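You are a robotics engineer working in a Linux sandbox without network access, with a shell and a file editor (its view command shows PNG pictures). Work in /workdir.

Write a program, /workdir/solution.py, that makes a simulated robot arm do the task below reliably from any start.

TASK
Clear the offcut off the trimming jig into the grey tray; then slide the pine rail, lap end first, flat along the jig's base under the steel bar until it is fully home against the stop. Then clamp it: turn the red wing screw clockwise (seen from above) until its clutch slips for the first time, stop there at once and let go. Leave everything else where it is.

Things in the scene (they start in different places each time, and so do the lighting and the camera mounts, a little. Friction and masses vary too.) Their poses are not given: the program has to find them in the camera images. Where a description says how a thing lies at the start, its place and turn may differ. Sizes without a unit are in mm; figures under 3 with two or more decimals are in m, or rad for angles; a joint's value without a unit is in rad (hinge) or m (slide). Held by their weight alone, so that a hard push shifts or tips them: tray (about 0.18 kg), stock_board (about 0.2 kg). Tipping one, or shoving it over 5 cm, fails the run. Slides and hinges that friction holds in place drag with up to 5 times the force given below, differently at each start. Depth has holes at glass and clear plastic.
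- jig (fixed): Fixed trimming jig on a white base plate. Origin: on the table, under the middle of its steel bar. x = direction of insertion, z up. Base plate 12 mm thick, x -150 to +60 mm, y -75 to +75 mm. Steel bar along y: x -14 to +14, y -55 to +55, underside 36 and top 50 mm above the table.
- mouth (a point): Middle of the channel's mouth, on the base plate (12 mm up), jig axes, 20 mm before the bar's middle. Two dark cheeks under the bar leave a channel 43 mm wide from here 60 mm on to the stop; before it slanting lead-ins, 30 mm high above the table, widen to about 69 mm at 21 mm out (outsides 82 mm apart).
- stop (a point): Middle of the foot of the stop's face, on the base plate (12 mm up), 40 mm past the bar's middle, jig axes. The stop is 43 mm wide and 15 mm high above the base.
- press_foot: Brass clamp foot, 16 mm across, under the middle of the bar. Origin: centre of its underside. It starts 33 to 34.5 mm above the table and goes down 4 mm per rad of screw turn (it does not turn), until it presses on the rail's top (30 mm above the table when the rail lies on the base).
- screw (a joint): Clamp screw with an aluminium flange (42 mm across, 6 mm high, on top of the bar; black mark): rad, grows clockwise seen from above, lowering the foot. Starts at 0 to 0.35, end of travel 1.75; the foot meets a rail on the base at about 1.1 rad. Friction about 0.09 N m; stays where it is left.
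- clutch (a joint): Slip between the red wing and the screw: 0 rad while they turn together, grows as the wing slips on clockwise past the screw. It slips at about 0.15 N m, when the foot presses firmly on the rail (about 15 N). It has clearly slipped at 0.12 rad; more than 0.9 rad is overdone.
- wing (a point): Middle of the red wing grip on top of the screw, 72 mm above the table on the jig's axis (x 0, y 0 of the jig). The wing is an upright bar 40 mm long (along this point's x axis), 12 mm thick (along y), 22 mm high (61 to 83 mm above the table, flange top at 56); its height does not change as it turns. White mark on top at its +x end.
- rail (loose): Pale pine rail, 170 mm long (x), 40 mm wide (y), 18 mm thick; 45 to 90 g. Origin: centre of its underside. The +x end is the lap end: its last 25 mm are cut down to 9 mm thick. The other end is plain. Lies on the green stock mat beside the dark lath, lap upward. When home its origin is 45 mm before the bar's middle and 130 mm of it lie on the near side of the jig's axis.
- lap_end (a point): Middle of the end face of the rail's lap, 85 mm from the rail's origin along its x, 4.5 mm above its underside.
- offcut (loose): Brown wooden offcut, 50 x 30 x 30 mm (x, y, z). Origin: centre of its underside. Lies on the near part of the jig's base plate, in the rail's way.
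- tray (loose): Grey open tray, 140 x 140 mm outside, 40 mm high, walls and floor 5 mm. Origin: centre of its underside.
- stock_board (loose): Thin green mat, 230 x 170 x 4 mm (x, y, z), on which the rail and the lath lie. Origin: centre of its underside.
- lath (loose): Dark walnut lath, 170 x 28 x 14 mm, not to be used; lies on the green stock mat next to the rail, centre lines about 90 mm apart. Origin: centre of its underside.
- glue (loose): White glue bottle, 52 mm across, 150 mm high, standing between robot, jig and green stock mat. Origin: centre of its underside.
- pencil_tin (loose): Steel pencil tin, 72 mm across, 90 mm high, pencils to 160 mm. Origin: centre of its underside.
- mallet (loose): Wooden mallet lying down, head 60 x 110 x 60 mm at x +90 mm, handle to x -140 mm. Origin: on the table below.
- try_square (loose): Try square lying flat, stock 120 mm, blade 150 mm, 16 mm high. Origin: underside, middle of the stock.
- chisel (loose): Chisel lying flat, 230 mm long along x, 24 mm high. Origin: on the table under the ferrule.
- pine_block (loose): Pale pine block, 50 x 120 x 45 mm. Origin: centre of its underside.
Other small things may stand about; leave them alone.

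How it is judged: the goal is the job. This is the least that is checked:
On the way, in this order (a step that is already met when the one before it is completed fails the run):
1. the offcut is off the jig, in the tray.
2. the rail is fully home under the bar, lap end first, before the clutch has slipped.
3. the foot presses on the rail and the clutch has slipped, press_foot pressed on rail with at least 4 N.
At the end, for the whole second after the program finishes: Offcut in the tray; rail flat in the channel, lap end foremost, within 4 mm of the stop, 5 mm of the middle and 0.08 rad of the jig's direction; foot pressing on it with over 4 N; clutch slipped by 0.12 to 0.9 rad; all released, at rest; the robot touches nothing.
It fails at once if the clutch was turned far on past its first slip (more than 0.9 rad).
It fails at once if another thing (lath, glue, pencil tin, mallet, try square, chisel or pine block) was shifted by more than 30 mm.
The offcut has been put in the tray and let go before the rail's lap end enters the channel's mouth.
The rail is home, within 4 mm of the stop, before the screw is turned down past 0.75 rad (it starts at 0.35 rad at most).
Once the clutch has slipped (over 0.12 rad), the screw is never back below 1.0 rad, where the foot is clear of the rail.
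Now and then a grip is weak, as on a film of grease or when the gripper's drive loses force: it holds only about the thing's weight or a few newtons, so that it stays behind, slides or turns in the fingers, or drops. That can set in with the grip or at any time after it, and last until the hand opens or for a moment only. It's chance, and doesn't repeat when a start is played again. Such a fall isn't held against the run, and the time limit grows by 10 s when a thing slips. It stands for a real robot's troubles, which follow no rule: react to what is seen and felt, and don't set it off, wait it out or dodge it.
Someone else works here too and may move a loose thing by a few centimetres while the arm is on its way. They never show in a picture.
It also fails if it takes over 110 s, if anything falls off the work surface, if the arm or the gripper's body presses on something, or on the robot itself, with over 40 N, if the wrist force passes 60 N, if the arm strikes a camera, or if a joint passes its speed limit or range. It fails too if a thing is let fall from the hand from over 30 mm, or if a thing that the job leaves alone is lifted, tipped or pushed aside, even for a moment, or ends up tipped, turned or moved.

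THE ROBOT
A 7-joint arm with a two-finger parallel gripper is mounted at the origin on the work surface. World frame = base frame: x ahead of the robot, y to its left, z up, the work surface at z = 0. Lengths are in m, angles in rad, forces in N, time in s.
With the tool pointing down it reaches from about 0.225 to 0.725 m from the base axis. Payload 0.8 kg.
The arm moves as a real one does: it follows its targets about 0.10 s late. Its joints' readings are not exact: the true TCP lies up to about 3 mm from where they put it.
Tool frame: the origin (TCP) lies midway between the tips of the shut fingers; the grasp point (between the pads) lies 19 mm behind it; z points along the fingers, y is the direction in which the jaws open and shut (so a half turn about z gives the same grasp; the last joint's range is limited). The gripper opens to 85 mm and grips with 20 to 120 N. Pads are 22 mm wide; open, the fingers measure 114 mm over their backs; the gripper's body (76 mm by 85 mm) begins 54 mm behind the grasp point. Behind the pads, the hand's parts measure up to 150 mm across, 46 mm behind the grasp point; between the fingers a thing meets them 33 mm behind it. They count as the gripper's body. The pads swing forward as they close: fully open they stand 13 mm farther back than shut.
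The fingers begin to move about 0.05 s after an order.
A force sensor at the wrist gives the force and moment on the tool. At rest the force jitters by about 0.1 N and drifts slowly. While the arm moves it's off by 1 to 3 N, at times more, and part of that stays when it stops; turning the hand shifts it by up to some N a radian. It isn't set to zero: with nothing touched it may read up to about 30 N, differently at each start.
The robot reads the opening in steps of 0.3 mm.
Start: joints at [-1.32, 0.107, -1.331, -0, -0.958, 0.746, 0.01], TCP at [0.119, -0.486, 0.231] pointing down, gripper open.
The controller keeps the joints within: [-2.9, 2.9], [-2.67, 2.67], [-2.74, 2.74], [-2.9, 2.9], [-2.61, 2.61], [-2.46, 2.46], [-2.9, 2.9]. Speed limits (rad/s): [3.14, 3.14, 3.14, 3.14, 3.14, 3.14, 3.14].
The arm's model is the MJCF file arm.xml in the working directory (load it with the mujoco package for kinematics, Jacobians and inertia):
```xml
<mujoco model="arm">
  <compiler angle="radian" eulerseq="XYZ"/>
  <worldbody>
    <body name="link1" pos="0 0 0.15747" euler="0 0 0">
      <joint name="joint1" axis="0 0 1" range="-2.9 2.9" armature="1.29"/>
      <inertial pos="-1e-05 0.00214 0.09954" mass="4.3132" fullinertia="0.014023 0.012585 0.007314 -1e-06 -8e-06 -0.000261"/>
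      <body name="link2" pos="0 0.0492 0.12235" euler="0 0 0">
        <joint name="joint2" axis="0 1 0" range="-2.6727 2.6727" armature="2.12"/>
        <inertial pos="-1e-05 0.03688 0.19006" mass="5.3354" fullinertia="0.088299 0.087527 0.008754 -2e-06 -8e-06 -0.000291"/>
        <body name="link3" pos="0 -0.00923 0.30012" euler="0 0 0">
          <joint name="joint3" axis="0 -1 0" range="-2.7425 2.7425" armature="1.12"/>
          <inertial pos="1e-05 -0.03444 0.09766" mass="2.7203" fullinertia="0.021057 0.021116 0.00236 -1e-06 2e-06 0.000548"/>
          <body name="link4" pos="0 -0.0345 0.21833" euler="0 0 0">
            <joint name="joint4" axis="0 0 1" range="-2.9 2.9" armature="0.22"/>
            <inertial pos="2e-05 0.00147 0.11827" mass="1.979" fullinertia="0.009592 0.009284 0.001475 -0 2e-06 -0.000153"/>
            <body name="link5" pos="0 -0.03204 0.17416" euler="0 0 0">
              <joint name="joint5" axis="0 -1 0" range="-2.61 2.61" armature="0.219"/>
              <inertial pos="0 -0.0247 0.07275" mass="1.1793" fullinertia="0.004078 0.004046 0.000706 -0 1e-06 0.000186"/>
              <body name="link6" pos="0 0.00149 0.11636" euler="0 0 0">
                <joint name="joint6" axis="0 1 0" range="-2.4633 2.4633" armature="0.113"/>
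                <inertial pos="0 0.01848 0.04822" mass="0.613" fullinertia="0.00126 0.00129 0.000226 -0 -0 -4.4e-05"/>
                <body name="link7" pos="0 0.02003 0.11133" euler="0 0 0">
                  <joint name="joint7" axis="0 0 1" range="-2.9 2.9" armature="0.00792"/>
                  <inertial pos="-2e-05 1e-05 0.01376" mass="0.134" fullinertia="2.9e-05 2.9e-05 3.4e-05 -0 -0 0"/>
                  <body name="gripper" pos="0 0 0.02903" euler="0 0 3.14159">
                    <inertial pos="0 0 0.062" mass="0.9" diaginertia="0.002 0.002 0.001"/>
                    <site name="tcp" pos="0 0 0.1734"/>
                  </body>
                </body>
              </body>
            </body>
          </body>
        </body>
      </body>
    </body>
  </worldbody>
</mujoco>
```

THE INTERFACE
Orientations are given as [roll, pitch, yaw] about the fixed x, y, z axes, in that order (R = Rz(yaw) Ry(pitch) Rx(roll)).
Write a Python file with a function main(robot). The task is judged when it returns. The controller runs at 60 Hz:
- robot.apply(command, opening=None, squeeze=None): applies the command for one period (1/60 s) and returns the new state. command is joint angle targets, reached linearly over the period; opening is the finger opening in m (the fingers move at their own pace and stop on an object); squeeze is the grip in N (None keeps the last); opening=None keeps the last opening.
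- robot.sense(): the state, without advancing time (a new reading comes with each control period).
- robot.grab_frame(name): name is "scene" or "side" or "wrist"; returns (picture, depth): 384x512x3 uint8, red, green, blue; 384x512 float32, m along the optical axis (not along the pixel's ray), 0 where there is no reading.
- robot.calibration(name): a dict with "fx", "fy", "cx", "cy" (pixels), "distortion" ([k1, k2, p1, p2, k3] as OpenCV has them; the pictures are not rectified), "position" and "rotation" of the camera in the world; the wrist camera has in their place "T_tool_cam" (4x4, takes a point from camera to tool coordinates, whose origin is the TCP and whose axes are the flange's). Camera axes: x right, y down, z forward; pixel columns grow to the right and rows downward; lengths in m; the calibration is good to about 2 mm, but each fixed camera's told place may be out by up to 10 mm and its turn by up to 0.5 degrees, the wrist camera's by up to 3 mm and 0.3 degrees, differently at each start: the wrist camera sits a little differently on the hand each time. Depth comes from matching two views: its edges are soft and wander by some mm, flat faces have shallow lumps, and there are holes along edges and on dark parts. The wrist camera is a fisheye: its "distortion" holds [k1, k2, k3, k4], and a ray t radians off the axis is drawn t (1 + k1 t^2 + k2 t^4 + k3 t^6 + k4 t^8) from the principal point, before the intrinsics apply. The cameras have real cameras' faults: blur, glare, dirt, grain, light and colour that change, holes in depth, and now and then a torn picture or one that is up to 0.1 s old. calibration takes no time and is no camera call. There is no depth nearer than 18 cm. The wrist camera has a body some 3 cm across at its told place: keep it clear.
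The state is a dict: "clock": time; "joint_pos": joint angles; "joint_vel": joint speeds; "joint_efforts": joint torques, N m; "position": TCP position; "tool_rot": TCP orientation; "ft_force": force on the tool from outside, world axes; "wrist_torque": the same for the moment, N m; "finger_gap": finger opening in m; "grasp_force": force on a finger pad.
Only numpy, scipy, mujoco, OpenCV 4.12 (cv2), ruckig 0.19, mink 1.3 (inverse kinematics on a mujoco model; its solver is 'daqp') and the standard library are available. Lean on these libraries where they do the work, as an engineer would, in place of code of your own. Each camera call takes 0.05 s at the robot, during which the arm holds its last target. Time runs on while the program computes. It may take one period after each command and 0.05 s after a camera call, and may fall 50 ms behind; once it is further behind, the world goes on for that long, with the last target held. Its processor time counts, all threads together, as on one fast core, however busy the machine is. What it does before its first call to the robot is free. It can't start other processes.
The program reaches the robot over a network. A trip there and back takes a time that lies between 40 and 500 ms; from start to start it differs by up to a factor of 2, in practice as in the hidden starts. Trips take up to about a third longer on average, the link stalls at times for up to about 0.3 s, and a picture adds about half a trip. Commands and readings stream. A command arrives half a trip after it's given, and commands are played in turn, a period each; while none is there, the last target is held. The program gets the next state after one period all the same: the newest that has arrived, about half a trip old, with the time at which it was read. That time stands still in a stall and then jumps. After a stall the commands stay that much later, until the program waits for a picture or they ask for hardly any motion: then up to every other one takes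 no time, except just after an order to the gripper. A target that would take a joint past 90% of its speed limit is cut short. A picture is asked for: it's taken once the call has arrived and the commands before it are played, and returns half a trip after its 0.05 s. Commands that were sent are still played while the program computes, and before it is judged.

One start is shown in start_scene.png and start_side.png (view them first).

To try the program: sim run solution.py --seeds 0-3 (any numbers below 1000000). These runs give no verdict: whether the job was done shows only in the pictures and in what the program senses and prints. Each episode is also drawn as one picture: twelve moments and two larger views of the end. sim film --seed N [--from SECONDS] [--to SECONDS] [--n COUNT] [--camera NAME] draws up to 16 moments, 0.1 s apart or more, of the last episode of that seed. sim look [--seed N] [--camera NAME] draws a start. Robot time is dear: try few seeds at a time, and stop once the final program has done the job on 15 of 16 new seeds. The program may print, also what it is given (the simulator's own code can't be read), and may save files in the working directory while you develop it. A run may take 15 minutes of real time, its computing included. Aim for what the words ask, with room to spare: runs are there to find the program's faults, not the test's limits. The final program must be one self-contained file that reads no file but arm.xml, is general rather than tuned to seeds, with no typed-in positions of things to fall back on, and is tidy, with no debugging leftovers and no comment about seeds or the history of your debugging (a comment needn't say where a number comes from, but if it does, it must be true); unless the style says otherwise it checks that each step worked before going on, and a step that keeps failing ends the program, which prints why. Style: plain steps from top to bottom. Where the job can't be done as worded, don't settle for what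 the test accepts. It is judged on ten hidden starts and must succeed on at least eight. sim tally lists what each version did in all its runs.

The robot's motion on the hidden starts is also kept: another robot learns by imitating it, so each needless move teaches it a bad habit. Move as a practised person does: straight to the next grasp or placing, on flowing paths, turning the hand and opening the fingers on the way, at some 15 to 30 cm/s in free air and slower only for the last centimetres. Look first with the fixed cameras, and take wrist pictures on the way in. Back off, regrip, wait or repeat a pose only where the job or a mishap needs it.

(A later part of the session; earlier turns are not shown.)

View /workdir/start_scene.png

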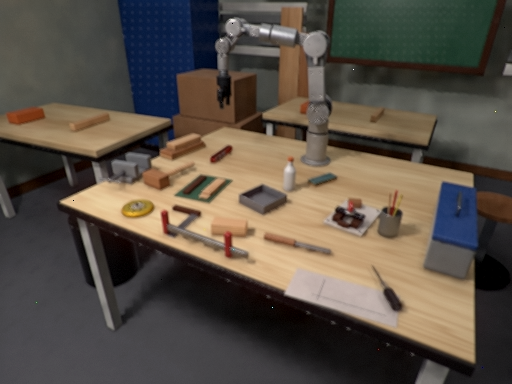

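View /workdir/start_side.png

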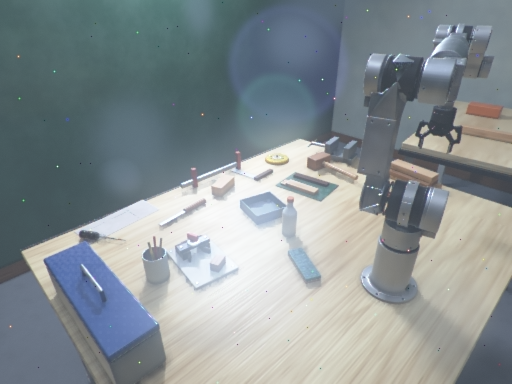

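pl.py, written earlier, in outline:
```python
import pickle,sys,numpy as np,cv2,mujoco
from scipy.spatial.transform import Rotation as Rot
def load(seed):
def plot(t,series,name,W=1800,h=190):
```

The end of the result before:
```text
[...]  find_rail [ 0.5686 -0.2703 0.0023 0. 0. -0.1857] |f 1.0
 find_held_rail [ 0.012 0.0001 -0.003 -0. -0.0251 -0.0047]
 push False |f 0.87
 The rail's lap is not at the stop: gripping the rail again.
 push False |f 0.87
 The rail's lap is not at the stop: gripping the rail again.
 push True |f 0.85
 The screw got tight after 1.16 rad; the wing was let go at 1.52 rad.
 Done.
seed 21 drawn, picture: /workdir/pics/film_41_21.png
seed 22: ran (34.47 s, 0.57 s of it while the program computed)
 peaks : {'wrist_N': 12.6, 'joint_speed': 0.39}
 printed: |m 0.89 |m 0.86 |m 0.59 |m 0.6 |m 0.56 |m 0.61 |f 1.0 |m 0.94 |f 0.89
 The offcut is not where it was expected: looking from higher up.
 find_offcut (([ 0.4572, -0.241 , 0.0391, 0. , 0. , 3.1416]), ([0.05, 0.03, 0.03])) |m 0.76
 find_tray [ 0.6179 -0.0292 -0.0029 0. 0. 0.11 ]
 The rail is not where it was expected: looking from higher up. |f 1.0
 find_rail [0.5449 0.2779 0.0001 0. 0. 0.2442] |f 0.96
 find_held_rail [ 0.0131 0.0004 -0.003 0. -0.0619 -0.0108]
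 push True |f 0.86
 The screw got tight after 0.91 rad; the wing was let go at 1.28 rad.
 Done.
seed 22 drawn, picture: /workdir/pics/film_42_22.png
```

```bash
cd /workdir; cat > t9.py <<'E'
from pl import *
for seed in (13,18,20,21):
    L,g,C,Y=load(seed); gap=g('finger_gap'); f=g('grasp_force'); z=g('position')[:,2]; t=g('clock')
    k=np.flatnonzero(gap<.005)[0]
    print(seed,' '.join('%.0f/%.1f/%.0f'%(z[i]*1e3,gap[i]*1e3,f[i]) for i in range(k-66,k,4)))
E
python t9.py; cat p1.py p2.py > solution.py; awk 'length>120' solution.py; sed -n '/^# -* moving/,$p' solution.py
```

```text
13 5/62.5/0 5/62.5/0 5/62.5/0 6/38.5/63 6/38.5/63 6/38.5/63 5/39.9/10 5/39.9/7 5/39.9/7 5/39.9/7 5/39.9/7 5/39.9/6 9/39.9/6 20/39.1/0 29/32.6/0 55/17.9/0 71/8.6/0
18 23/56.1/0 19/56.1/0 19/47.7/0 19/40.2/0 19/29.3/35 19/29.3/41 19/29.3/42 19/29.3/42 19/29.3/42 19/29.3/42 19/29.3/42 21/29.9/13 31/29.9/3 43/29.9/3 62/28.5/0 74/19.3/0 82/7.3/0
20 9/66.1/0 6/66.1/0 5/65.6/0 5/56.6/0 6/46.6/0 6/39.1/37 6/39.1/37 6/39.1/37 5/39.1/37 5/39.6/14 5/39.9/3 6/39.9/2 11/39.9/2 22/38.8/0 38/28.2/0 56/17.6/0 71/7.0/0
21 3/65.6/0 3/56.6/0 4/46.6/0 4/40.5/0 4/39.1/37 4/39.1/37 4/39.1/38 4/39.1/38 3/39.9/6 3/39.9/5 3/39.9/5 4/39.9/5 12/39.9/4 25/35.7/0 36/29.0/0 59/15.6/0 70/7.8/0
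    depths = [np.minimum.reduce([x - x0, x1 - x, y - y0, y1 - y, z - z0 - margin / 2]) for x0, x1, y0, y1, z0, _ in shape]
# ---------------------------------------------------------------- moving

HAND = mm([(-20, 20, -58, 58, 0, 500), (-45, 45, -75, 75, 45, 500), (55, 100, -35, 15, 120, 500)])
HAND_AND_OFFCUT = np.r_[HAND, mm([(-28, 28, -28, 28, -15, 500)])]
HAND_AND_RAIL = np.r_[HAND, mm([(-72, 98, -20, 20, -5, 500)])]
JIG_COLUMNS = mm([(0, -45, 53), (0, 45, 53), (0, -12, 83), (0, 12, 83), (-12, 0, 83), (12, 0, 83)])
CARRY_HEIGHT = 0.075
TURN_LENGTH = 0.17  # A radian of turning takes as long as this many metres of travel.


def intrusion(poses, shape, columns, margin):
    """How far, in sum, the upright columns reach into the shape and its margin at these poses."""
    offset = columns[None] - poses[:, None, :3]
    cos, sin = np.cos(poses[:, 5:]), np.sin(poses[:, 5:])
    x, y, z = cos * offset[..., 0] + sin * offset[..., 1], cos * offset[..., 1] - sin * offset[..., 0], offset[..., 2]
    depths = [np.minimum.reduce([x - x0, x1 - x, y - y0, y1 - y, z - z0 - margin / 2]) for x0, x1, y0, y1, z0, _ in shape]
    return np.maximum(np.max(depths, axis=(0, 2), initial=-1) + margin, 0).sum()


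def within_wrist_range(pose):
    """The same pose with its yaw counted the way the last joint turns."""
    bearing = np.arctan2(pose[1], pose[0])
    turn = wrap(pose[5] - bearing)
    if abs(turn) > 2.8 or not 0.2 < np.hypot(*pose[:2]) < 0.77:
        raise Failure(f"the hand cannot reach {np.round(pose, 2)}")
    return np.r_[pose[:5], bearing + turn]


class Arm:
    def __init__(self, robot):
        model = mujoco.MjModel.from_xml_path("arm.xml")
        self.joints = mink.Configuration(model)
        self.tcp_task = mink.FrameTask("tcp", "site", position_cost=1.0, orientation_cost=0.3, lm_damping=1e-3)
        self.posture_task = mink.PostureTask(model, cost=np.array([0, 0, 0, 0.01, 0.003, 0.003, 0]))
        self.robot = robot
        self.states = [robot.sense()]
        self.joints.update(np.array(self.state["joint_pos"]))
        self.posture_task.set_target_from_configuration(self.joints)
        self.pose = hand_pose(self.state)
        self.camera = WristCamera(robot)
        self.obstacles = np.zeros((0, 3))
        self.opening, self.squeeze = 0.085, 40.0
        self.tare()

    @property
    def state(self):
        return self.states[-1]

    def mean(self, key, count):
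        return np.mean([state[key] for state in self.states[-count:]], axis=0)

    def tare(self):
        self.force_zero, self.torque_zero = self.mean("ft_force", 6), self.mean("wrist_torque", 6)

    def force(self):
        return self.mean("ft_force", 2) - self.force_zero

    def twist(self):
        """Moment that resists turning the hand clockwise."""
        return (self.mean("wrist_torque", 4) - self.torque_zero)[2]

    def stalled(self):
        return len(self.states) > 5 and self.states[-5]["clock"] == self.state["clock"]

    def step(self, pose):
        turn = mink.SO3.from_matrix(rotation(pose) @ TOOL_IN_HAND)
        self.tcp_task.set_target(mink.SE3.from_rotation_and_translation(turn, pose[:3]))
        for _ in range(2):
            speeds = mink.solve_ik(self.joints, [self.tcp_task, self.posture_task], DT, "daqp", damping=1e-8)
            self.joints.integrate_inplace(speeds, DT)
        self.pose = np.array(pose)
        self.states.append(self.robot.apply(self.joints.q.copy(), self.opening, self.squeeze))

    def hold(self, seconds, until=lambda: False):
        for _ in range(round(seconds / DT)):
            self.step(self.pose)
            if until():
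                return True
        return False

    def move(self, *waypoints, speed=0.28, slow=(0, 0), rounding=0.012, until=None, bear=0):
        """Flow through the waypoints, covering the last slow[0] metres at the speed slow[1].

        Stops early when `until()` holds and then returns the hand's measured pose at that moment.
        A slow watched move waits while no readings arrive. With `bear`, the hand's height gives way
        by a few millimetres so that it bears down with that force.
        """
        corners = np.vstack([self.pose, *waypoints])
        legs = np.diff(corners, axis=0)
        lengths = np.maximum(np.linalg.norm(legs[:, :3], axis=1), TURN_LENGTH * np.linalg.norm(legs[:, 3:], axis=1))
        marks = np.r_[0, np.cumsum(lengths + 1e-6)]
        along = np.linspace(0, marks[-1], 200)
        path = np.column_stack([np.interp(along, marks, values) for values in corners.T])
        path = np.pad(path, ((199, 199), (0, 0)), "reflect", reflect_type="odd")
        path = ndimage.gaussian_filter1d(path, min(rounding / along[1], 40), axis=0)[199:-199]

        timing, now, then = ruckig.Ruckig(1, DT), ruckig.InputParameter(1), ruckig.OutputParameter(1)
        now.max_acceleration, now.max_jerk = [0.9], [6.0]
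        stages = [(marks[-1], speed, 0.0)]
        if slow[0]:
            fast = [(marks[-1] - slow[0], speed, slow[1])] if marks[-1] > slow[0] + 0.01 else []
            stages = fast + [(marks[-1], slow[1], 0.0)]
        stopped_at, lift = None, 0.0
        for end, top_speed, end_speed in stages:
            now.target_position, now.max_velocity, now.target_velocity = [end], [top_speed], [end_speed]
            result = ruckig.Result.Working
            while result == ruckig.Result.Working:
                if until and top_speed < 0.1 and self.stalled():
                    self.step(self.pose)
                    continue
                result = timing.update(now, then)
                then.pass_to_input(now)
                if bear:
                    lift = np.clip(lift + 0.0005 * (self.force()[2] - bear) * DT, -0.003, 0.003)
                self.step(raised([np.interp(then.new_position[0], along, values) for values in path.T], lift))
                if until and stopped_at is None and until():
                    stopped_at = hand_pose(self.state)
                    stopped_at[5] = self.pose[5] + wrap(stopped_at[5] - self.pose[5])
                    now.control_interface, now.target_velocity = ruckig.ControlInterface.Velocity, [0.0]
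                    result = ruckig.Result.Working
            if stopped_at is not None:
                break
        return stopped_at

    def travel(self, goal, shape=HAND, until=None):
        """Rise clear of the work and go to the goal on the shortest arc that clears the tall things."""
        goal = within_wrist_range(goal)
        start = raised(self.pose, max(CARRY_HEIGHT - self.pose[2], 0))
        share = np.linspace(0, 1, 25)[:, None]
        line, heading = start + share * (goal - start), np.arctan2(*(goal - start)[1::-1])
        arcs = [line + np.sin(np.pi * share ** skew) * pose_of(-side * np.sin(heading), side * np.cos(heading))
                + (1 - abs(2 * share - 1) ** 3) * pose_of(z=up)
                for side in np.linspace(-0.18, 0.18, 13) for skew in (1, 0.75, 1.4) for up in (0, 0.03, 0.06, 0.12)]
        near = np.linalg.norm(self.obstacles[:, None, :2] - line[None, :, :2], axis=2).min(axis=1) < 0.3

        def effort(arc):
            load_height = 0 if shape is HAND else arc[:, 2].max()
            return np.linalg.norm(np.diff(arc[:, :3], axis=0), axis=1).sum() + 2 * load_height

        best, least = None, np.inf
        for arc in sorted(arcs, key=effort):
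            if effort(arc) >= least:
                break
            out_of_reach = np.maximum(abs(np.hypot(arc[:, 0], arc[:, 1]) - 0.48) - 0.23, 0).sum()
            cost = effort(arc) + 5 * (intrusion(arc, shape, self.obstacles[near], 0.025) + out_of_reach)
            if cost < least:
                best, least = arc, cost
        return self.move(*best, rounding=0.018, until=until)

    def look(self):
        self.hold(0.25)
        picture, depth = self.robot.grab_frame("wrist")
        self.states.append(self.robot.sense())
        self.tare()
        return View(self.camera, picture, depth, hand_pose(self.state))

    def descend(self, goal):
        """Come down on the goal from above, gently at the end; false if something is in the way."""
        above = compose(goal, pose_of(z=0.045))
        goal, above = within_wrist_range(goal), within_wrist_range(above)
        return self.move(above, goal, speed=0.22, slow=(0.024, 0.05),
                         until=lambda: self.pose[2] < above[2] and self.force()[2] > 8) is None

    def holds(self, width):
        return abs(self.state["finger_gap"] - width) < 0.005

    def holds_firmly(self, width):
        return self.holds(width) and self.state["grasp_force"] > 0.7 * self.squeeze

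    def grip(self, width, squeeze):
        """Close the fingers, a second time if the grip is weak; true if they hold something of this width."""
        for attempt in range(2):
            if attempt:
                self.release(0.008)
            self.opening, self.squeeze = 0.0, squeeze
            firm = self.hold(1.2, until=lambda: self.mean("grasp_force", 3) > 0.7 * squeeze)
            if firm or not self.holds(width):
                break
        return self.holds(width)

    def release(self, room=0.02):
        gap = self.state["finger_gap"]
        self.opening = min(gap + room, 0.085)
        self.hold(1.0, until=lambda: self.state["finger_gap"] > gap + 0.003)


# ---------------------------------------------------------------- the job

ATTEMPTS = 4
LOOK_HEIGHT = 0.12
RAIL_WIDTH, WING_WIDTH = 0.04, 0.012
OFFCUT_SQUEEZE, RAIL_SQUEEZE, WING_SQUEEZE = 40, 35, 60
RAIL_GRASP = pose_of(x=-0.013, z=0.003)  # Near its centre of mass, yet clear of the lead-ins when it is home.
FREE_TURN = 0.65  # The foot cannot reach the rail within this turn of the wing.
SLIP_TURN = 0.33  # Turn past the tight point that leaves the clutch clearly slipped.
FULL_TURN = 1.6  # From any start, the clutch slips before this turn and is not yet overdone.
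RAIL_AT_ENTRY, RAIL_AT_HOME = pose_of(x=-0.129, z=0.012), pose_of(x=-0.045, z=0.012)


def viewpoint(arm, thing, yaw, back, height=LOOK_HEIGHT):
    """Hand pose above and `back` behind a thing; steeper and higher if something tall stands there."""
    above = pose_of(thing[0], thing[1], height, yaw)
    poses = [compose(above, pose_of(x=-back * (1 - k / 2), z=0.035 * k)) for k in range(3)]
    return within_wrist_range(min(poses, key=lambda pose: intrusion(pose[None], HAND, arm.obstacles, 0.025)))


def make_out(arm, view, find):
    """What `find` sees in the view, or else in a second picture; and the view it was seen in."""
    found = find(view)
    if found is None:
        view = arm.look()
        found = find(view)
    return found, view


def require(arm, view, find, name):
    found, view = make_out(arm, view, find)
    if found is None:
        raise Failure(f"the wrist camera does not show the {name}")
    return found, view


def locate(arm, view, find, name):
    """Find a loose thing in the view, or else from higher up."""
    found, view = make_out(arm, view, find)
    if found is not None:
        return found, view
    print(f"The {name} is not where it was expected: looking from higher up.")
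    arm.travel(viewpoint(arm, arm.pose, arm.pose[5], 0.03, height=0.23))
    return require(arm, arm.look(), find, name)


def crowding(arm, view, grasp, opening):
    """How much stands where the open fingers and the hand would go."""
    reach = opening / 2
    fingers = [np.array([-0.014, 0.014, y, y + 0.022, 0.002, 0.06]) for y in (reach - 0.004, -reach - 0.018)]
    blocked = sum(len(view.heights(grasp, finger)) for finger in fingers)
    return blocked / 50 + 50 * intrusion(grasp[None], HAND, arm.obstacles, 0.01)


def pick(arm, grasp, width, squeeze):
    arm.opening = width + 0.026
    if arm.pose[2] > LOOK_HEIGHT + 0.05:
        arm.travel(raised(grasp, 0.07))
    return arm.descend(grasp) and arm.grip(width, squeeze)


def look_again(arm, place, back):
    arm.opening = max(arm.opening, 0.056)
    arm.travel(viewpoint(arm, place, arm.pose[5], back))
    return arm.look()


def lies_in_tray(view, rough):
    tray = find_tray(view, rough)
    if tray is None:
        return False
    contents = view.heights(tray, mm((-58, 58, -58, 58, 20, 90)))
    return len(contents) > 300 and np.percentile(contents, 90) < 0.058


def clear_offcut(arm, view, jig, tray, next_yaw):
    for attempt in range(ATTEMPTS):
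        if attempt and lies_in_tray(view, tray):
            return
        (face, size), view = locate(arm, view, lambda view: find_offcut(view, jig), "offcut")

        # Grasp across whichever pair of sides needs little turning and leaves the fingers room.
        grasps = [(compose(face, pose_of(z=-0.021, yaw=k * np.pi / 2)), size[1 - k % 2]) for k in range(4)]
        grasp, width = min(grasps, key=lambda option: abs(wrap(option[0][5] - arm.pose[5])) + 15 * option[1]
                           + crowding(arm, view, option[0], option[1] + 0.026))
        if not pick(arm, grasp, width, OFFCUT_SQUEEZE):
            print("The offcut was not gripped.")
            view = look_again(arm, face, 0.01)
            continue

        # Carry it over the tray, turned so that the hand clears what stands beside the tray.
        low = [pose_of(tray[0], tray[1], 0.015, arm.pose[5] + turn) for turn in np.linspace(-1.2, 1.2, 13)]
        yaw = min(low, key=lambda pose: 1.1 * abs(pose[5] - arm.pose[5]) + abs(pose[5] - next_yaw)
                  + 50 * intrusion(pose[None], HAND, arm.obstacles, 0.025))[5]
        lost_at = arm.travel(viewpoint(arm, tray, yaw, 0.02), HAND_AND_OFFCUT, until=lambda: not arm.holds(width))
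        if lost_at is None:
            tray, view = require(arm, arm.look(), lambda view: find_tray(view, tray), "tray")
        if not arm.holds(width):
            print("The offcut slipped from the fingers.")
            view = look_again(arm, arm.pose if lost_at is None else lost_at, 0.02)
            continue

        spot = pose_of(tray[0], tray[1], tray[2] + 0.005 + size[2] - 0.021, yaw)
        if not arm.descend(spot) and arm.state["position"][2] > spot[2] + 0.025:
            print("Something was in the way over the tray.")
            arm.travel(viewpoint(arm, tray, yaw, 0.02), HAND_AND_OFFCUT)
            tray, view = require(arm, arm.look(), lambda view: find_tray(view, tray), "tray")
            arm.descend(np.r_[tray[:2], spot[2:]])
        placed = arm.holds(width) and arm.state["position"][2] < spot[2] + 0.025
        arm.release()
        if placed:
            return
        view = look_again(arm, tray, 0.02)
    raise Failure("the offcut could not be put in the tray")


def bring_rail(arm, jig, rail):
    """Fetch the rail and hold it flat on the base before the mouth. Returns the hand's pose on the rail."""
    arm.opening = RAIL_WIDTH + 0.026
    arm.travel(viewpoint(arm, rail, rail[5], 0.065))
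    view = arm.look()
    for _ in range(ATTEMPTS):
        rail, view = locate(arm, view, find_rail, "rail")
        on_rail = min((RAIL_GRASP + pose_of(x=-back) for back in (0, 0.02, 0.04)),
                      key=lambda local: -40 * local[0] + crowding(arm, view, compose(rail, local), 0.066))
        if not pick(arm, compose(rail, on_rail), RAIL_WIDTH, RAIL_SQUEEZE):
            print("The rail was not gripped.")
            view = look_again(arm, rail, 0.065)
            continue

        entry = compose(compose(jig, RAIL_AT_ENTRY), on_rail)
        lost_at = arm.travel(raised(entry, 0.06), HAND_AND_RAIL, until=lambda: not arm.holds(RAIL_WIDTH))
        if lost_at is None:
            held, view = make_out(arm, arm.look(), lambda view: find_held_rail(view, inverse(on_rail)))
        if not arm.holds(RAIL_WIDTH):
            print("The rail slipped from the fingers.")
            view = look_again(arm, arm.pose if lost_at is None else lost_at, 0.055)
            continue
        if held is None:
            print("The rail has moved far in the fingers: setting it down to grasp it anew.")
            arm.move(within_wrist_range(entry), speed=0.03, until=lambda: arm.force()[2] > 15)
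            arm.release()
            view = look_again(arm, entry, 0.055)
            continue

        # Lay it on the base. A rail that has sagged in the fingers touches early and is gripped again there.
        on_rail, sag = pose_of(x=-held[0], z=on_rail[2]), max(held[4], 0)
        entry = within_wrist_range(compose(compose(jig, RAIL_AT_ENTRY), on_rail))
        early = arm.move(entry, speed=0.2, slow=(0.012 + 0.1 * sag, 0.04), until=lambda: arm.force()[2] > 12)
        if early is None and -0.15 < held[4] < 0.05 and arm.holds_firmly(RAIL_WIDTH):
            return on_rail
        print("The rail has shifted or the grip is weak: letting it lie flat and gripping it again.")
        arm.release(0.008)
        arm.move(entry)
        if arm.grip(RAIL_WIDTH, RAIL_SQUEEZE):
            return on_rail
        view = look_again(arm, entry, 0.055)
    raise Failure("the rail could not be brought to the jig")


def push(arm, jig, goal, speed):
    """Slide the held rail along the base towards the goal; true if it met firm resistance."""
    def resistance():
        return -(arm.force() @ rotation(jig))[0]

    arm.move(within_wrist_range(goal), speed=speed, slow=(0.018, 0.022), until=lambda: resistance() > 10, bear=3.5)
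    firm = arm.hold(0.6, until=lambda: resistance() > 5)
    sprung = to_local(hand_pose(arm.state), arm.pose[:3])[0]
    if sprung > 0.008:  # Take the load off, or the hand would jump forward as it lets go.
        arm.move(arm.pose - 0.5 * pose_of(*(arm.pose - hand_pose(arm.state))[:2]), speed=0.05)
    return firm


def slide_rail_home(arm, jig, on_rail, wing):
    """Push the rail to the stop and check it from over the wing. Returns that view and the jig in it."""
    goal = compose(compose(jig, RAIL_AT_HOME), on_rail + pose_of(x=0.007))
    for attempt in range(ATTEMPTS):
        firm = push(arm, jig, goal, speed=0.022 if attempt else 0.065)
        arm.release(0.006)
        arm.move(raised(arm.pose, 0.04), raised(arm.pose, 0.08), viewpoint(arm, jig, jig[5] + wing, 0.03))
        jig, view = require(arm, arm.look(), lambda view: find_jig_again(view, jig), "jig")
        before_stop = view.heights(jig, mm((35, 38, -17, 17, 5, 35)))
        if 0.017 < np.median(before_stop) < 0.026 if len(before_stop) > 10 else firm:
            return view, jig
        print("The rail's lap is not at the stop: gripping the rail again.")
        home = compose(jig, RAIL_AT_HOME)
        if not pick(arm, compose(home, RAIL_GRASP + pose_of(x=-0.04)), RAIL_WIDTH, RAIL_SQUEEZE):
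            break
        goal = compose(home, RAIL_GRASP + pose_of(x=0.005))
    raise Failure("the rail could not be pushed home")


def moment_step(record):
    """How far the newest moment stands above the trend of those a little earlier in the turn."""
    angles, moments = np.array(record).T
    earlier = (angles > max(angles[0] + 0.12, angles[-1] - 0.4)) & (angles < angles[-1] - 0.07)
    if earlier.sum() < 8 or np.ptp(angles[earlier]) < 0.08:
        return 0.0
    return moments[-1] - np.polyval(np.polyfit(angles[earlier], moments[earlier], 1), angles[-1])


def turn_wing(arm, turned, tight_at):
    """Turn the gripped wing on until just past the step in the moment where the screw gets tight and slips.

    Angles count clockwise from the wing's first direction. Returns the step's angle, if it has been felt.
    """
    zero, record = arm.pose[5] + turned, []

    def enough():
        nonlocal tight_at
        if not arm.holds_firmly(WING_WIDTH):
            return True
        record.append((wrap(zero - hand_pose(arm.state)[5]), arm.twist()))
        if tight_at is None and record[-1][0] > FREE_TURN and moment_step(record) > 0.04:
            tight_at = record[-1][0]
        return tight_at is not None and zero - arm.pose[5] > tight_at + SLIP_TURN

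    arm.move(np.r_[arm.pose[:5], zero - FULL_TURN], speed=0.9 * TURN_LENGTH,
             slow=((FULL_TURN - FREE_TURN) * TURN_LENGTH, 0.5 * TURN_LENGTH), until=enough)
    arm.hold(0.1)
    return tight_at


def clamp(arm, view, jig, wing):
    def wing_turned(view):
        yaw, _ = require(arm, view, lambda view: find_wing(view, jig), "wing")
        return wrap(wing - yaw - 0.8, np.pi) + 0.8

    wing -= wing_turned(view)
    turned, tight_at = 0.0, None
    for _ in range(ATTEMPTS):
        if pick(arm, compose(jig, pose_of(z=0.068, yaw=wing - turned)), WING_WIDTH, WING_SQUEEZE):
            tight_at = turn_wing(arm, turned, tight_at)
        arm.release(0.016)
        arm.move(raised(arm.pose, 0.045))
        jig, view = require(arm, arm.look(), lambda view: find_jig_again(view, jig), "jig")
        turned = wing_turned(view)
        if tight_at is not None and turned > tight_at + 0.2:
            print(f"The screw got tight after {tight_at:.2f} rad; the wing was let go at {turned:.2f} rad.")
            return
        if turned > FULL_TURN - 0.15:
            raise Failure(f"the wing was turned {turned:.2f} rad, but its clutch was not felt to slip")
        print("The wing has not turned far enough: gripping it again.")
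    raise Failure("the screw could not be turned until its clutch slips")


def do_job(robot):
    arm = Arm(robot)

    # Look with the fixed cameras.
    try:
        survey = Survey(robot)
    except Failure:
        survey = Survey(robot)
    arm.obstacles = survey.obstacles

    # On the way to the offcut, measure the jig and its wing with the wrist camera.
    arm.travel(viewpoint(arm, survey.offcut, survey.jig[5], 0.01))
    view = arm.look()
    calibrate_on_pads(view)
    jig, view = require(arm, view, lambda view: find_jig(view, survey.jig), "jig")
    wing, view = require(arm, view, lambda view: find_wing(view, jig), "wing")
    wing = wrap(wing - 0.7, np.pi) + 0.7  # Of its two directions, the one that leaves room to turn clockwise.

    # The fixed cameras misplace everything by about as much as they misplaced the jig.
    error = pose_of(*(jig - survey.jig)[:2])
    tray, rail = survey.tray + error, survey.rail + error
    arm.obstacles = np.r_[survey.obstacles + error[:3], to_world(jig, JIG_COLUMNS)]

    clear_offcut(arm, view, jig, tray, next_yaw=rail[5])
    on_rail = bring_rail(arm, jig, rail)
    view, jig = slide_rail_home(arm, jig, on_rail, wing)
    clamp(arm, view, jig, wing)


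def main(robot):
    try:
        do_job(robot)
        print("Done.")
    except Failure as why:
        print(f"Stopped: {why}.")
```

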